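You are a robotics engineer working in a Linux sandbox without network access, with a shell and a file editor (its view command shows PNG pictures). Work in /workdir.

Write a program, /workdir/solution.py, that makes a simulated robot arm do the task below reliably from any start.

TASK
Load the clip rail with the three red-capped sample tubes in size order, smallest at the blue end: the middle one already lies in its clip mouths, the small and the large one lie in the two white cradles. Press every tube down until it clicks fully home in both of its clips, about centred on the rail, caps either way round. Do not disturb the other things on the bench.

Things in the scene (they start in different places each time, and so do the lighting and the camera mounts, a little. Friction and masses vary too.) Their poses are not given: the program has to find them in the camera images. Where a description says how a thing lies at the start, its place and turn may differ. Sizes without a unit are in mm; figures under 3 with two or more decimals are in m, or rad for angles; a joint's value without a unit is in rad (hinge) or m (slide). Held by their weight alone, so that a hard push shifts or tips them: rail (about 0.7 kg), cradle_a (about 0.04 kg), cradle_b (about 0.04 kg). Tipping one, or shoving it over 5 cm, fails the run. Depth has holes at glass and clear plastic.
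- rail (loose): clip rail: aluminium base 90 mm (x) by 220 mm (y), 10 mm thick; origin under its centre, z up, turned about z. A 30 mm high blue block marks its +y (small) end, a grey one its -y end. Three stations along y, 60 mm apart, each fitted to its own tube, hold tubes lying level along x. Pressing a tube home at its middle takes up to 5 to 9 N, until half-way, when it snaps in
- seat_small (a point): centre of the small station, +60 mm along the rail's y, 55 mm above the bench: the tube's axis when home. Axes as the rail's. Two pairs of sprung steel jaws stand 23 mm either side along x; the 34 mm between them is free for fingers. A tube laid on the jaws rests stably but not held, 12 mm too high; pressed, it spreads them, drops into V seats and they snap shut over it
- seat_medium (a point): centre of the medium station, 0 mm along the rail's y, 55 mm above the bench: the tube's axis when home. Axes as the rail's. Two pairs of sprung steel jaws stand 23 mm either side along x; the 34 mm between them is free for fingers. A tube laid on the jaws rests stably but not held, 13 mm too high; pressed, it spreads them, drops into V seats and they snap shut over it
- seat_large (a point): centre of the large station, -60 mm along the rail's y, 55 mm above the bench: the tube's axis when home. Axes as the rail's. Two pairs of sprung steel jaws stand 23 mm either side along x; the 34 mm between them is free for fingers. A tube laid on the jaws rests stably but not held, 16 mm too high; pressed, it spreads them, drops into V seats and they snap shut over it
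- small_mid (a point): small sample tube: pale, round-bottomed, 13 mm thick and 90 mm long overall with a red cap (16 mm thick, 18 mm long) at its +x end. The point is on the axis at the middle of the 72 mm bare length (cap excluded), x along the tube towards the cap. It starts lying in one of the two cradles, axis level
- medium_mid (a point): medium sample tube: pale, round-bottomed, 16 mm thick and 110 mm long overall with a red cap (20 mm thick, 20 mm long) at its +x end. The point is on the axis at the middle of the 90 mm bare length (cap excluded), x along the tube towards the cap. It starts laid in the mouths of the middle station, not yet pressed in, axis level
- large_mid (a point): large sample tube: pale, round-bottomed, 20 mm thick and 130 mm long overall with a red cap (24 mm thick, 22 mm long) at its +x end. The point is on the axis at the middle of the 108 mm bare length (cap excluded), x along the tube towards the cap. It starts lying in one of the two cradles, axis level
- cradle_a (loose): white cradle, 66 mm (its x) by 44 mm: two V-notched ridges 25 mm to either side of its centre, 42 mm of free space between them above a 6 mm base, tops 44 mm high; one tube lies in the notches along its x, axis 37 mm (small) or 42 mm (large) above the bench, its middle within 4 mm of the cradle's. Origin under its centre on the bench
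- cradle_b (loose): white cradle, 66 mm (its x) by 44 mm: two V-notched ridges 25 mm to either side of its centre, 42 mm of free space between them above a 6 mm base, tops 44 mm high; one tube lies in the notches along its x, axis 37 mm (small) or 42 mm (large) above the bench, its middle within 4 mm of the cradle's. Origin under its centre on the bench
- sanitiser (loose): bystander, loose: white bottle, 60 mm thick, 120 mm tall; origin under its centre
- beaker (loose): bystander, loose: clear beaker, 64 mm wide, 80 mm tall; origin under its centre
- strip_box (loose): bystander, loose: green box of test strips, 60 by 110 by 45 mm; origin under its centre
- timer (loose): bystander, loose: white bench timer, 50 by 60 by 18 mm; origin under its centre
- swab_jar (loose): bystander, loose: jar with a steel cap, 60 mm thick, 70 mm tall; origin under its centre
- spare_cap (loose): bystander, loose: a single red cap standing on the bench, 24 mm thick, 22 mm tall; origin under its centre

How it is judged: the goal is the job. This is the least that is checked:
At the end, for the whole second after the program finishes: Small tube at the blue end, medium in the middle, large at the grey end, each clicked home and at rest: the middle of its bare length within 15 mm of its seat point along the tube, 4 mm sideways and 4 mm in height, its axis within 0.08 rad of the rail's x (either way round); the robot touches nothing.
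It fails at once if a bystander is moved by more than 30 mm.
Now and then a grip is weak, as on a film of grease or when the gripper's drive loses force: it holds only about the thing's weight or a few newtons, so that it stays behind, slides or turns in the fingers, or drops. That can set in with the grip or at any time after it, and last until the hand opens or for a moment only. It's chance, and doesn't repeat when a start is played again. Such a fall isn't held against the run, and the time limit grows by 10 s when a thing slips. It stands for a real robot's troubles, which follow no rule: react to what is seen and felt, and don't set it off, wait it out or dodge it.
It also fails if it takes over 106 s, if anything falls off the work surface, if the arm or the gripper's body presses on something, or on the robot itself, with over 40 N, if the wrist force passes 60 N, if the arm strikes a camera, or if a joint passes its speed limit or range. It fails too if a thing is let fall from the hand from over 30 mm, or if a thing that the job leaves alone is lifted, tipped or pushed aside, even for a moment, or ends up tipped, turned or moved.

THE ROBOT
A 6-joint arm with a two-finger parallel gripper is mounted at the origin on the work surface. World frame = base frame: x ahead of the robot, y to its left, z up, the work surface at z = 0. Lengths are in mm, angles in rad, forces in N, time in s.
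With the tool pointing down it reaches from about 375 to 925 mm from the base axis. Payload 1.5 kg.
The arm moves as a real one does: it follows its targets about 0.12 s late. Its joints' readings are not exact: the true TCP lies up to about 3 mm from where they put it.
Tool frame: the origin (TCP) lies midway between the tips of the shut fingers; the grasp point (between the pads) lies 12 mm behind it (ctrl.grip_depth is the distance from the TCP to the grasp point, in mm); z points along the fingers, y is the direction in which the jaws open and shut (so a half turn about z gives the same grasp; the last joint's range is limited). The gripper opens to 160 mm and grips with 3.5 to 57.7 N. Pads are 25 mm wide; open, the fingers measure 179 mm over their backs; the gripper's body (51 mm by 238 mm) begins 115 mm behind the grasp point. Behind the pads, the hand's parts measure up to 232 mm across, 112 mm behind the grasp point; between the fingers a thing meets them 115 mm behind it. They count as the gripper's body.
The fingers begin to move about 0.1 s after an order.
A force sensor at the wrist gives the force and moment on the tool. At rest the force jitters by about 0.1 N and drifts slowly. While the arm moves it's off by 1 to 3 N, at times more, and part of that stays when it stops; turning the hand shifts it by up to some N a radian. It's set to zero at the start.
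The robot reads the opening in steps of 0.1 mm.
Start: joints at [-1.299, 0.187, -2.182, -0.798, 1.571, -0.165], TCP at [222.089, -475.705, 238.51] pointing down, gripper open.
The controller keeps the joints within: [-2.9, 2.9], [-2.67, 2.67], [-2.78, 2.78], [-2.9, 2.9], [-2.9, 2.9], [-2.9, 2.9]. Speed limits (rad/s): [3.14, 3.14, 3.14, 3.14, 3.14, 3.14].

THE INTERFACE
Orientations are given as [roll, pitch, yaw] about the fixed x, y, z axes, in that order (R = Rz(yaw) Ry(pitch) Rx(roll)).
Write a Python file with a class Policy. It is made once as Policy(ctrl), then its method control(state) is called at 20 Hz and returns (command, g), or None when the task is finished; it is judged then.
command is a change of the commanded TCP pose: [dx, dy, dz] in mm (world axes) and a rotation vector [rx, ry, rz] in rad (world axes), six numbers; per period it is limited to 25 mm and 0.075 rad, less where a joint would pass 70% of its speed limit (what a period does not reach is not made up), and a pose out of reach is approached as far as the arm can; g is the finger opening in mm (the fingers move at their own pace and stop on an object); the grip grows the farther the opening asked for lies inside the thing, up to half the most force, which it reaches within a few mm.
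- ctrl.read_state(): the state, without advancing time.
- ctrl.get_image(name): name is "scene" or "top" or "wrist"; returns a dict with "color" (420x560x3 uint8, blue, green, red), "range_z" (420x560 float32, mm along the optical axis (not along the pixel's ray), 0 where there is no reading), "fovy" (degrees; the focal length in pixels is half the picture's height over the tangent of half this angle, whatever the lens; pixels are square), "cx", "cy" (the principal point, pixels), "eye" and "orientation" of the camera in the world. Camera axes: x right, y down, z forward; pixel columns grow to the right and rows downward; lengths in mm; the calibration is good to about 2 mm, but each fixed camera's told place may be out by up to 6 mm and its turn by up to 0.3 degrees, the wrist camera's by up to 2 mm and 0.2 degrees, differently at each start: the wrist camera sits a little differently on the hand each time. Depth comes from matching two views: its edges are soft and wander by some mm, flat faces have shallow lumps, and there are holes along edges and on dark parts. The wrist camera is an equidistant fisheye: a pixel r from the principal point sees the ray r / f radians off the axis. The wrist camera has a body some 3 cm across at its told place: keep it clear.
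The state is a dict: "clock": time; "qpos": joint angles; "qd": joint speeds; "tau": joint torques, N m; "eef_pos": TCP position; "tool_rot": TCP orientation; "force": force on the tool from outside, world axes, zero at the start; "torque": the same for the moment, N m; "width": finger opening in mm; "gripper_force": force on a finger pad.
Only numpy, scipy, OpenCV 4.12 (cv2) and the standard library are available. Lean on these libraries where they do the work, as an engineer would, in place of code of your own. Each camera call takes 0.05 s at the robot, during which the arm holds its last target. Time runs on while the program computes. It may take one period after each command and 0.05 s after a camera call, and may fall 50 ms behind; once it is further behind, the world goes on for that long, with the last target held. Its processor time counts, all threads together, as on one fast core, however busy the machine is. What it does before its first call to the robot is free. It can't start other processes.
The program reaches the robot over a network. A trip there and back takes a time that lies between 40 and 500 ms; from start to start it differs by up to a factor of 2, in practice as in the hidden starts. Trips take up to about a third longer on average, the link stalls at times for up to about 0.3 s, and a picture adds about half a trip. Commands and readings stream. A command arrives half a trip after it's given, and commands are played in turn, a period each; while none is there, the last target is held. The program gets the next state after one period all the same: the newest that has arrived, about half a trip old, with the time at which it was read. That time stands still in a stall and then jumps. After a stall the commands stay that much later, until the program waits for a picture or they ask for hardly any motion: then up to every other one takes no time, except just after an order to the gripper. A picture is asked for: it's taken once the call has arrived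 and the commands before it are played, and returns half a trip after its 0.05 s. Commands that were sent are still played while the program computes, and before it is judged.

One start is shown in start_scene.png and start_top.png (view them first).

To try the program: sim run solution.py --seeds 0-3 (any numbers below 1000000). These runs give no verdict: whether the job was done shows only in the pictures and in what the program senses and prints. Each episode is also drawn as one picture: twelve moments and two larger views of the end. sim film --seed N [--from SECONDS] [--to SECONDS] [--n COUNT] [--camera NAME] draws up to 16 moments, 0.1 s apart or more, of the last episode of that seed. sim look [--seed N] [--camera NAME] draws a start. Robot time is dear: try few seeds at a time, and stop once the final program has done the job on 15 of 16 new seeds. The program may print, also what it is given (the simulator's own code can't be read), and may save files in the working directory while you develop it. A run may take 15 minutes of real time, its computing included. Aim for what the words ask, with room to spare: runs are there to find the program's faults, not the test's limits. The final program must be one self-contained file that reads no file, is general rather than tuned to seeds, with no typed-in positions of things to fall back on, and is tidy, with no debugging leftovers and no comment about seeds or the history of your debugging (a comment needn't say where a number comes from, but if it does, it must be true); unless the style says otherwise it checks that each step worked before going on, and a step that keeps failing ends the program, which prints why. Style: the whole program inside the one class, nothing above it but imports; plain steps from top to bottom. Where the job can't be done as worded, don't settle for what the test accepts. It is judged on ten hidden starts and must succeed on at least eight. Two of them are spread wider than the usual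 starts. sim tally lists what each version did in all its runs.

View /workdir/start_scene.png

View /workdir/start_top.png

```bash
cd /workdir; ls -la; sim --help; sim run --help; sim look --help; sim film --help; nproc; python3 -V
```

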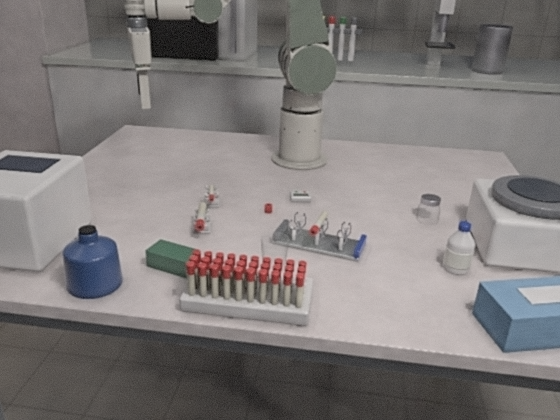

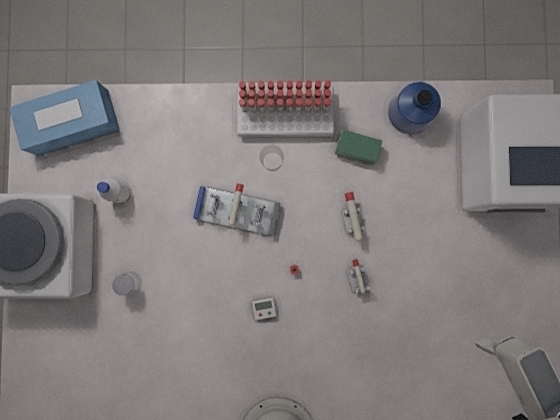

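```text
total 636
drwxr-xr-x  3 agent agent   4096 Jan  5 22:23 .
drwxr-xr-x 23 root  root    4096 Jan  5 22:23 ..
drwxr-xr-x  2 agent agent   4096 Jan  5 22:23 pics
-rw-r--r--  1 agent agent 327415 Jan  1  1970 start_scene.png
-rw-r--r--  1 agent agent 308013 Jan  1  1970 start_top.png
usage: sim [-h] {run,look,film,tally} ...

positional arguments:
  {run,look,film,tally}

options:
  -h, --help            show this help message and exit
usage: sim run [-h] [--seeds SEEDS] [--film] program

positional arguments:
  program

options:
  -h, --help     show this help message and exit
  --seeds SEEDS
  --film
usage: sim look [-h] [--seed SEED] [--camera CAMERA]

options:
  -h, --help       show this help message and exit
  --seed SEED
  --camera CAMERA
usage: sim film [-h] [--seed SEED] [--from START] [--to STOP] [--n N]
                [--camera CAMERA]

options:
  -h, --help       show this help message and exit
  --seed SEED
  --from START
  --to STOP
  --n N
  --camera CAMERA
4
Python 3.13.15
```

```bash
cd /workdir; for s in 1 2 3 4 5 6; do sim look --seed $s --camera top; done; sim look --seed 1 --camera wrist; ls pics; sim tally; python3 -c "import matplotlib"
```

```text
picture: /workdir/pics/look_1.png
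picture: /workdir/pics/look_2.png
picture: /workdir/pics/look_3.png
picture: /workdir/pics/look_4.png
picture: /workdir/pics/look_5.png
picture: /workdir/pics/look_6.png
picture: /workdir/pics/look_7.png
look_1.png
look_2.png
look_3.png
look_4.png
look_5.png
look_6.png
look_7.png
no runs yet
Traceback (most recent call last):
  File "<string>", line 1, in <module>
    import matplotlib
ModuleNotFoundError: No module named 'matplotlib'
```

```bash
cd /workdir; python3 -c "
import cv2,numpy as np
im=[cv2.imread(f'pics/look_{i}.png') for i in range(1,8)];print([i.shape for i in im])
cv2.imwrite('m.png',np.vstack([np.hstack(im[:3]),np.hstack(im[3:6])]))"
```

View /workdir/m.png

View /workdir/pics/look_7.png

```text
[(420, 560, 3), (420, 560, 3), (420, 560, 3), (420, 560, 3), (420, 560, 3), (420, 560, 3), (420, 560, 3)]
```

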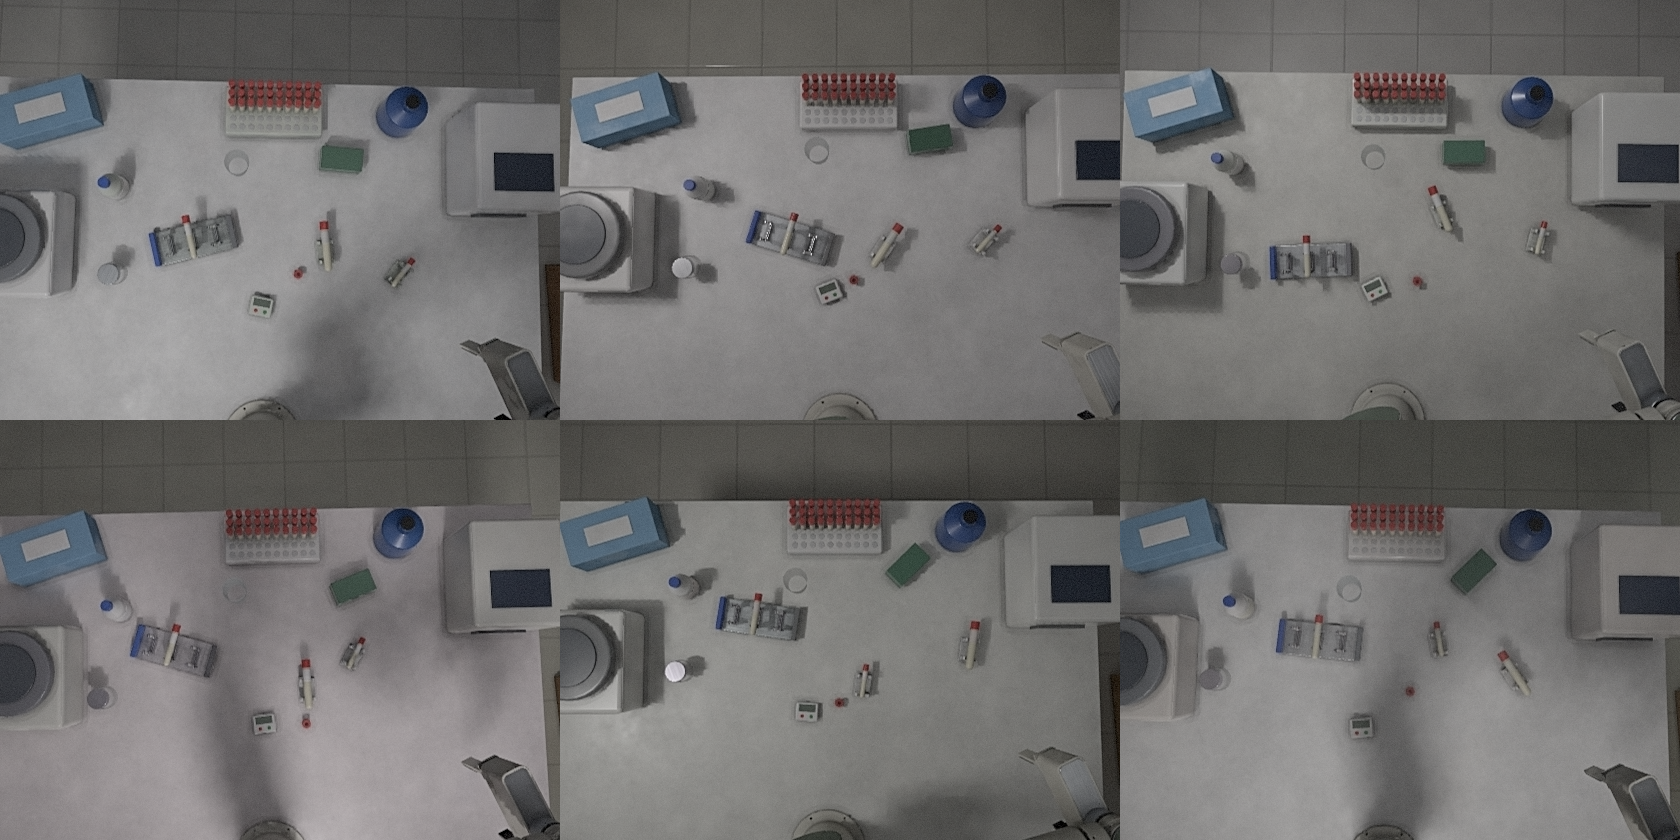

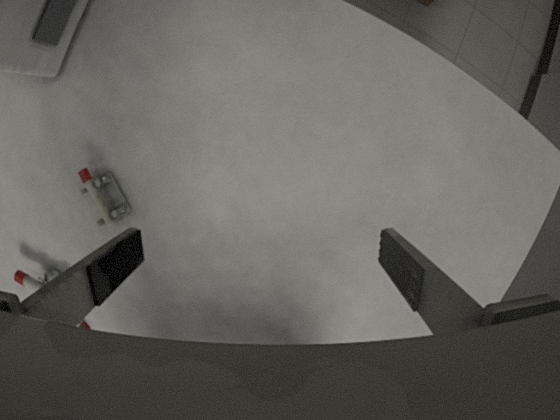

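```bash
cd /workdir; mkdir -p data; cat > dump.py <<'E'
import numpy as np, pickle, glob, time
class Policy:
    def __init__(s,ctrl):
        s.c=ctrl
    def control(s,st):
        d={n:s.c.get_image(n) for n in ('top','scene','wrist')}
        d['st']=st
        print(st, s.c.grip_depth, [a for a in dir(s.c) if a[0]!='_'])
        for n in ('top','scene','wrist'): print(n,{k:v for k,v in d[n].items() if k not in('color','range_z')})
        print(s.c.read_state()['clock'])
        pickle.dump(d,open('data/start_%.2f.pk'%d['top']['eye'][0],'wb'))
        return None
E
sim run dump.py --seeds 0-5; ls data
```

```text
seed 0: ran (2.07 s)
  peaks (forces smoothed over 0.04 s; joint_speed as a share of its limit): {'wrist_N': 0.12, 'joint_speed': 0.0}
  printed:
    {'clock': 0.0, 'qpos': array([-1.29921003,  0.18706529, -2.18968952, -0.79188534,  1.57085624,
           -0.16520428]), 'qd': array([ 2.35991090e-04,  2.02412131e-04, -1.66897108e-03,  3.98741551e-04,
           -9.91437762e-04, -9.60618447e-05]), 'tau': array([-1.04596311e-01, -3.46333724e+01,  1.96932737e+01, -4.99675892e+00,
           -1.19078396e-02,  1.55643974e-03]), 'eef_pos': array([ 220.53102965, -470.07141627,  233.71033001]), 'tool_rot': array([-3.13921903,  0.01387166, -1.1339897 ]), 'force': array([0., 0., 0.]), 'torque': array([-7.85358480e-05, -1.10502447e-03,  6.68440795e-04]), 'gripper_force': 0.0, 'width': 160.00799999999998} 11.5 ['MotionError', 'get_image', 'grip_depth', 'read_state']
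    top {'fovy': 50.10382668607128, 'cx': 277.3095102138725, 'cy': 212.98784903513524, 'eye': array([ 502.85056682,  -19.77510368, 1222.68170326]), 'orientation': array([-3.07580985e+00,  1.00637324e-03, -1.55968000e+00])}
    scene {'fovy': 43.40243811812138, 'cx': 266.7528443611711, 'cy': 207.65999216421645, 'eye': array([1760.18878816,  135.11670991,  668.16081009]), 'orientation': array([-2.03713718, -0.00797228,  1.7060529 ])}
    wrist {'fovy': 65.70646984690485, 'cx': 280.9600655534677, 'cy': 206.8732787475116, 'eye': array([ 239.32713992, -543.78087647,  431.15392973]), 'orientation': array([ 2.89959015e+00,  2.15450028e-03, -2.70430037e+00])}
    0.7
seed 1: ran (2.13 s)
  peaks (forces smoothed over 0.04 s; joint_speed as a share of its limit): {'wrist_N': 0.12, 'joint_speed': 0.0}
  printed:
    {'clock': 0.0, 'qpos': array([-1.29920771,  0.18706741, -2.18969275, -0.79188765,  1.57085689,
           -0.16519815]), 'qd': array([-0.00044211,  0.00068043, -0.00152434,  0.00076604,  0.0008955 ,
            0.00075955]), 'tau': array([-1.03762881e-01, -3.46384122e+01,  1.96951759e+01, -4.99618816e+00,
           -7.66086565e-03,  3.59811538e-03]), 'eef_pos': array([ 220.5319548 , -470.06964152,  233.70830695]), 'tool_rot': array([-3.13921797,  0.01387458, -1.13399351]), 'force': array([0., 0., 0.]), 'torque': array([0.01280786, 0.00853808, 0.00482614]), 'gripper_force': 0.0, 'width': 160.00799999999998} 11.5 ['MotionError', 'get_image', 'grip_depth', 'read_state']
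    top {'fovy': 50.10382668607128, 'cx': 277.3095102138725, 'cy': 212.98784903513524, 'eye': array([5.02210125e+02, 9.00869391e-01, 1.20456942e+03]), 'orientation': array([-3.07354115, -0.02495236, -1.55647243])}
    scene {'fovy': 43.40243811812138, 'cx': 266.7528443611711, 'cy': 207.65999216421645, 'eye': array([1744.33963095,  155.86477695,  668.59886112]), 'orientation': array([-2.05853626,  0.01799273,  1.7174052 ])}
    wrist {'fovy': 65.70646984690485, 'cx': 280.9600655534677, 'cy': 206.8732787475116, 'eye': array([ 239.32878274, -543.78097347,  431.15722702]), 'orientation': array([ 2.89959613e+00,  2.15513000e-03, -2.70429896e+00])}
    0.7583
seed 2: ran (2.08 s)
  peaks (forces smoothed over 0.04 s; joint_speed as a share of its limit): {'wrist_N': 0.12, 'joint_speed': 0.0}
  printed:
    {'clock': 0.0, 'qpos': array([-1.29920459,  0.18706749, -2.18969126, -0.79188556,  1.57085437,
           -0.16519629]), 'qd': array([-5.64392372e-04,  6.81952563e-05, -6.34118022e-05,  1.16065279e-03,
            4.20363882e-04, -8.17094045e-04]), 'tau': array([-1.04582504e-01, -3.46418000e+01,  1.96931235e+01, -4.99683554e+00,
           -1.15591061e-02, -2.74932433e-03]), 'eef_pos': array([ 220.53280244, -470.06931668,  233.70848944]), 'tool_rot': array([-3.13922037,  0.01387567, -1.13399225]), 'force': array([0., 0., 0.]), 'torque': array([-0.00019662,  0.0018607 ,  0.00140314]), 'gripper_force': 0.0, 'width': 160.00799999999998} 11.5 ['MotionError', 'get_image', 'grip_depth', 'read_state']
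    top {'fovy': 50.10382668607128, 'cx': 277.3095102138725, 'cy': 212.98784903513524, 'eye': array([ 500.02906365,  -27.75780379, 1205.81553457]), 'orientation': array([-3.08045596,  0.0308123 , -1.56842067])}
    scene {'fovy': 43.40243811812138, 'cx': 266.7528443611711, 'cy': 207.65999216421645, 'eye': array([1732.70988197,  161.35474255,  662.68682261]), 'orientation': array([-2.03303805, -0.01754753,  1.7218767 ])}
    wrist {'fovy': 65.70646984690485, 'cx': 280.9600655534677, 'cy': 206.8732787475116, 'eye': array([ 239.32995643, -543.77862202,  431.15534178]), 'orientation': array([ 2.89959174e+00,  2.15533392e-03, -2.70429969e+00])}
    0.7167
seed 3: ran (2.09 s)
  peaks (forces smoothed over 0.04 s; joint_speed as a share of its limit): {'wrist_N': 0.12, 'joint_speed': 0.0}
  printed:
    {'clock': 0.0, 'qpos': array([-1.29920684,  0.18706707, -2.18969358, -0.79188582,  1.57086001,
           -0.16519937]), 'qd': array([-0.00072588,  0.00099751, -0.00057967,  0.00135585, -0.00036752,
           -0.00058682]), 'tau': array([-1.07799205e-01, -3.46474918e+01,  1.96922577e+01, -4.99252375e+00,
           -9.74550155e-03, -5.32025561e-04]), 'eef_pos': array([ 220.53295035, -470.06835136,  233.70775193]), 'tool_rot': array([-3.13921449,  0.01387635, -1.13399141]), 'force': array([0., 0., 0.]), 'torque': array([-0.01008292,  0.00157926,  0.00768646]), 'gripper_force': 0.0, 'width': 160.00799999999998} 11.5 ['MotionError', 'get_image', 'grip_depth', 'read_state']
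    top {'fovy': 50.10382668607128, 'cx': 277.3095102138725, 'cy': 212.98784903513524, 'eye': array([ 529.43240378,  -32.56955829, 1237.75705403]), 'orientation': array([-3.1164052 ,  0.00804389, -1.55677004])}
    scene {'fovy': 43.40243811812138, 'cx': 266.7528443611711, 'cy': 207.65999216421645, 'eye': array([1749.88850549,  161.93076058,  662.28243067]), 'orientation': array([-2.02358909,  0.00484071,  1.73060568])}
    wrist {'fovy': 65.70646984690485, 'cx': 280.9600655534677, 'cy': 206.8732787475116, 'eye': array([ 239.32888699, -543.78016392,  431.15597928]), 'orientation': array([ 2.89959366e+00,  2.15572918e-03, -2.70429892e+00])}
    0.725
seed 4: ran (2.48 s)
  peaks (forces smoothed over 0.04 s; joint_speed as a share of its limit): {'wrist_N': 0.12, 'joint_speed': 0.0}
  printed:
    {'clock': 0.0, 'qpos': array([-1.29920716,  0.18706751, -2.18969191, -0.79188396,  1.57085738,
           -0.16519953]), 'qd': array([-0.00036153,  0.00073977, -0.0009659 ,  0.00036915, -0.0006264 ,
            0.00013719]), 'tau': array([-1.05252759e-01, -3.46447819e+01,  1.96922404e+01, -4.99531144e+00,
           -1.49962032e-02, -2.08400799e-03]), 'eef_pos': array([ 220.5321785 , -470.06890591,  233.70787289]), 'tool_rot': array([-3.13921699,  0.0138774 , -1.13399158]), 'force': array([0., 0., 0.]), 'torque': array([ 0.00178863, -0.00334533,  0.01565453]), 'gripper_force': 0.0, 'width': 160.00799999999998} 11.5 ['MotionError', 'get_image', 'grip_depth', 'read_state']
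    top {'fovy': 50.10382668607128, 'cx': 277.3095102138725, 'cy': 212.98784903513524, 'eye': array([ 517.65468715,  -27.01859036, 1227.65810801]), 'orientation': array([-3.07825883e+00,  1.36267147e-03, -1.59911502e+00])}
    scene {'fovy': 43.40243811812138, 'cx': 266.7528443611711, 'cy': 207.65999216421645, 'eye': array([1774.88236087,  151.11969119,  658.25910198]), 'orientation': array([-2.00122246, -0.01813533,  1.72500304])}
    wrist {'fovy': 65.70646984690485, 'cx': 280.9600655534677, 'cy': 206.8732787475116, 'eye': array([ 239.32682825, -543.78139239,  431.15430894]), 'orientation': array([ 2.89958924e+00,  2.15444619e-03, -2.70430144e+00])}
    1.0667
seed 5: ran (2.0 s)
  peaks (forces smoothed over 0.04 s; joint_speed as a share of its limit): {'wrist_N': 0.12, 'joint_speed': 0.0}
  printed:
    {'clock': 0.0, 'qpos': array([-1.29920666,  0.18706505, -2.18969252, -0.79188936,  1.57085782,
           -0.16520244]), 'qd': array([ 1.20941714e-05,  1.54245914e-03, -1.16504738e-03, -6.83556976e-05,
            1.28412975e-04, -1.11479612e-04]), 'tau': array([-1.04872603e-01, -3.46518259e+01,  1.96883910e+01, -4.99354003e+00,
           -1.60277209e-02,  1.80841172e-03]), 'eef_pos': array([ 220.53291872, -470.07015739,  233.70996298]), 'tool_rot': array([-3.1392177 ,  0.01387017, -1.13398818]), 'force': array([0., 0., 0.]), 'torque': array([-0.01506578, -0.0052988 , -0.00128532]), 'gripper_force': 0.0, 'width': 160.00799999999998} 11.5 ['MotionError', 'get_image', 'grip_depth', 'read_state']
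    top {'fovy': 50.10382668607128, 'cx': 277.3095102138725, 'cy': 212.98784903513524, 'eye': array([ 506.09016195,  -19.33369195, 1235.71519887]), 'orientation': array([-3.0860867 , -0.00585008, -1.57768939])}
    scene {'fovy': 43.40243811812138, 'cx': 266.7528443611711, 'cy': 207.65999216421645, 'eye': array([1772.37217209,  154.73494575,  664.31531223]), 'orientation': array([-2.01840337e+00,  7.66900764e-04,  1.72519660e+00])}
    wrist {'fovy': 65.70646984690485, 'cx': 280.9600655534677, 'cy': 206.8732787475116, 'eye': array([ 239.32740867, -543.77934738,  431.15188361]), 'orientation': array([ 2.89958487e+00,  2.15323104e-03, -2.70430332e+00])}
    0.6417
6 run
start_500.03.pk
start_502.21.pk
start_502.85.pk
start_506.09.pk
start_517.65.pk
start_529.43.pk
```

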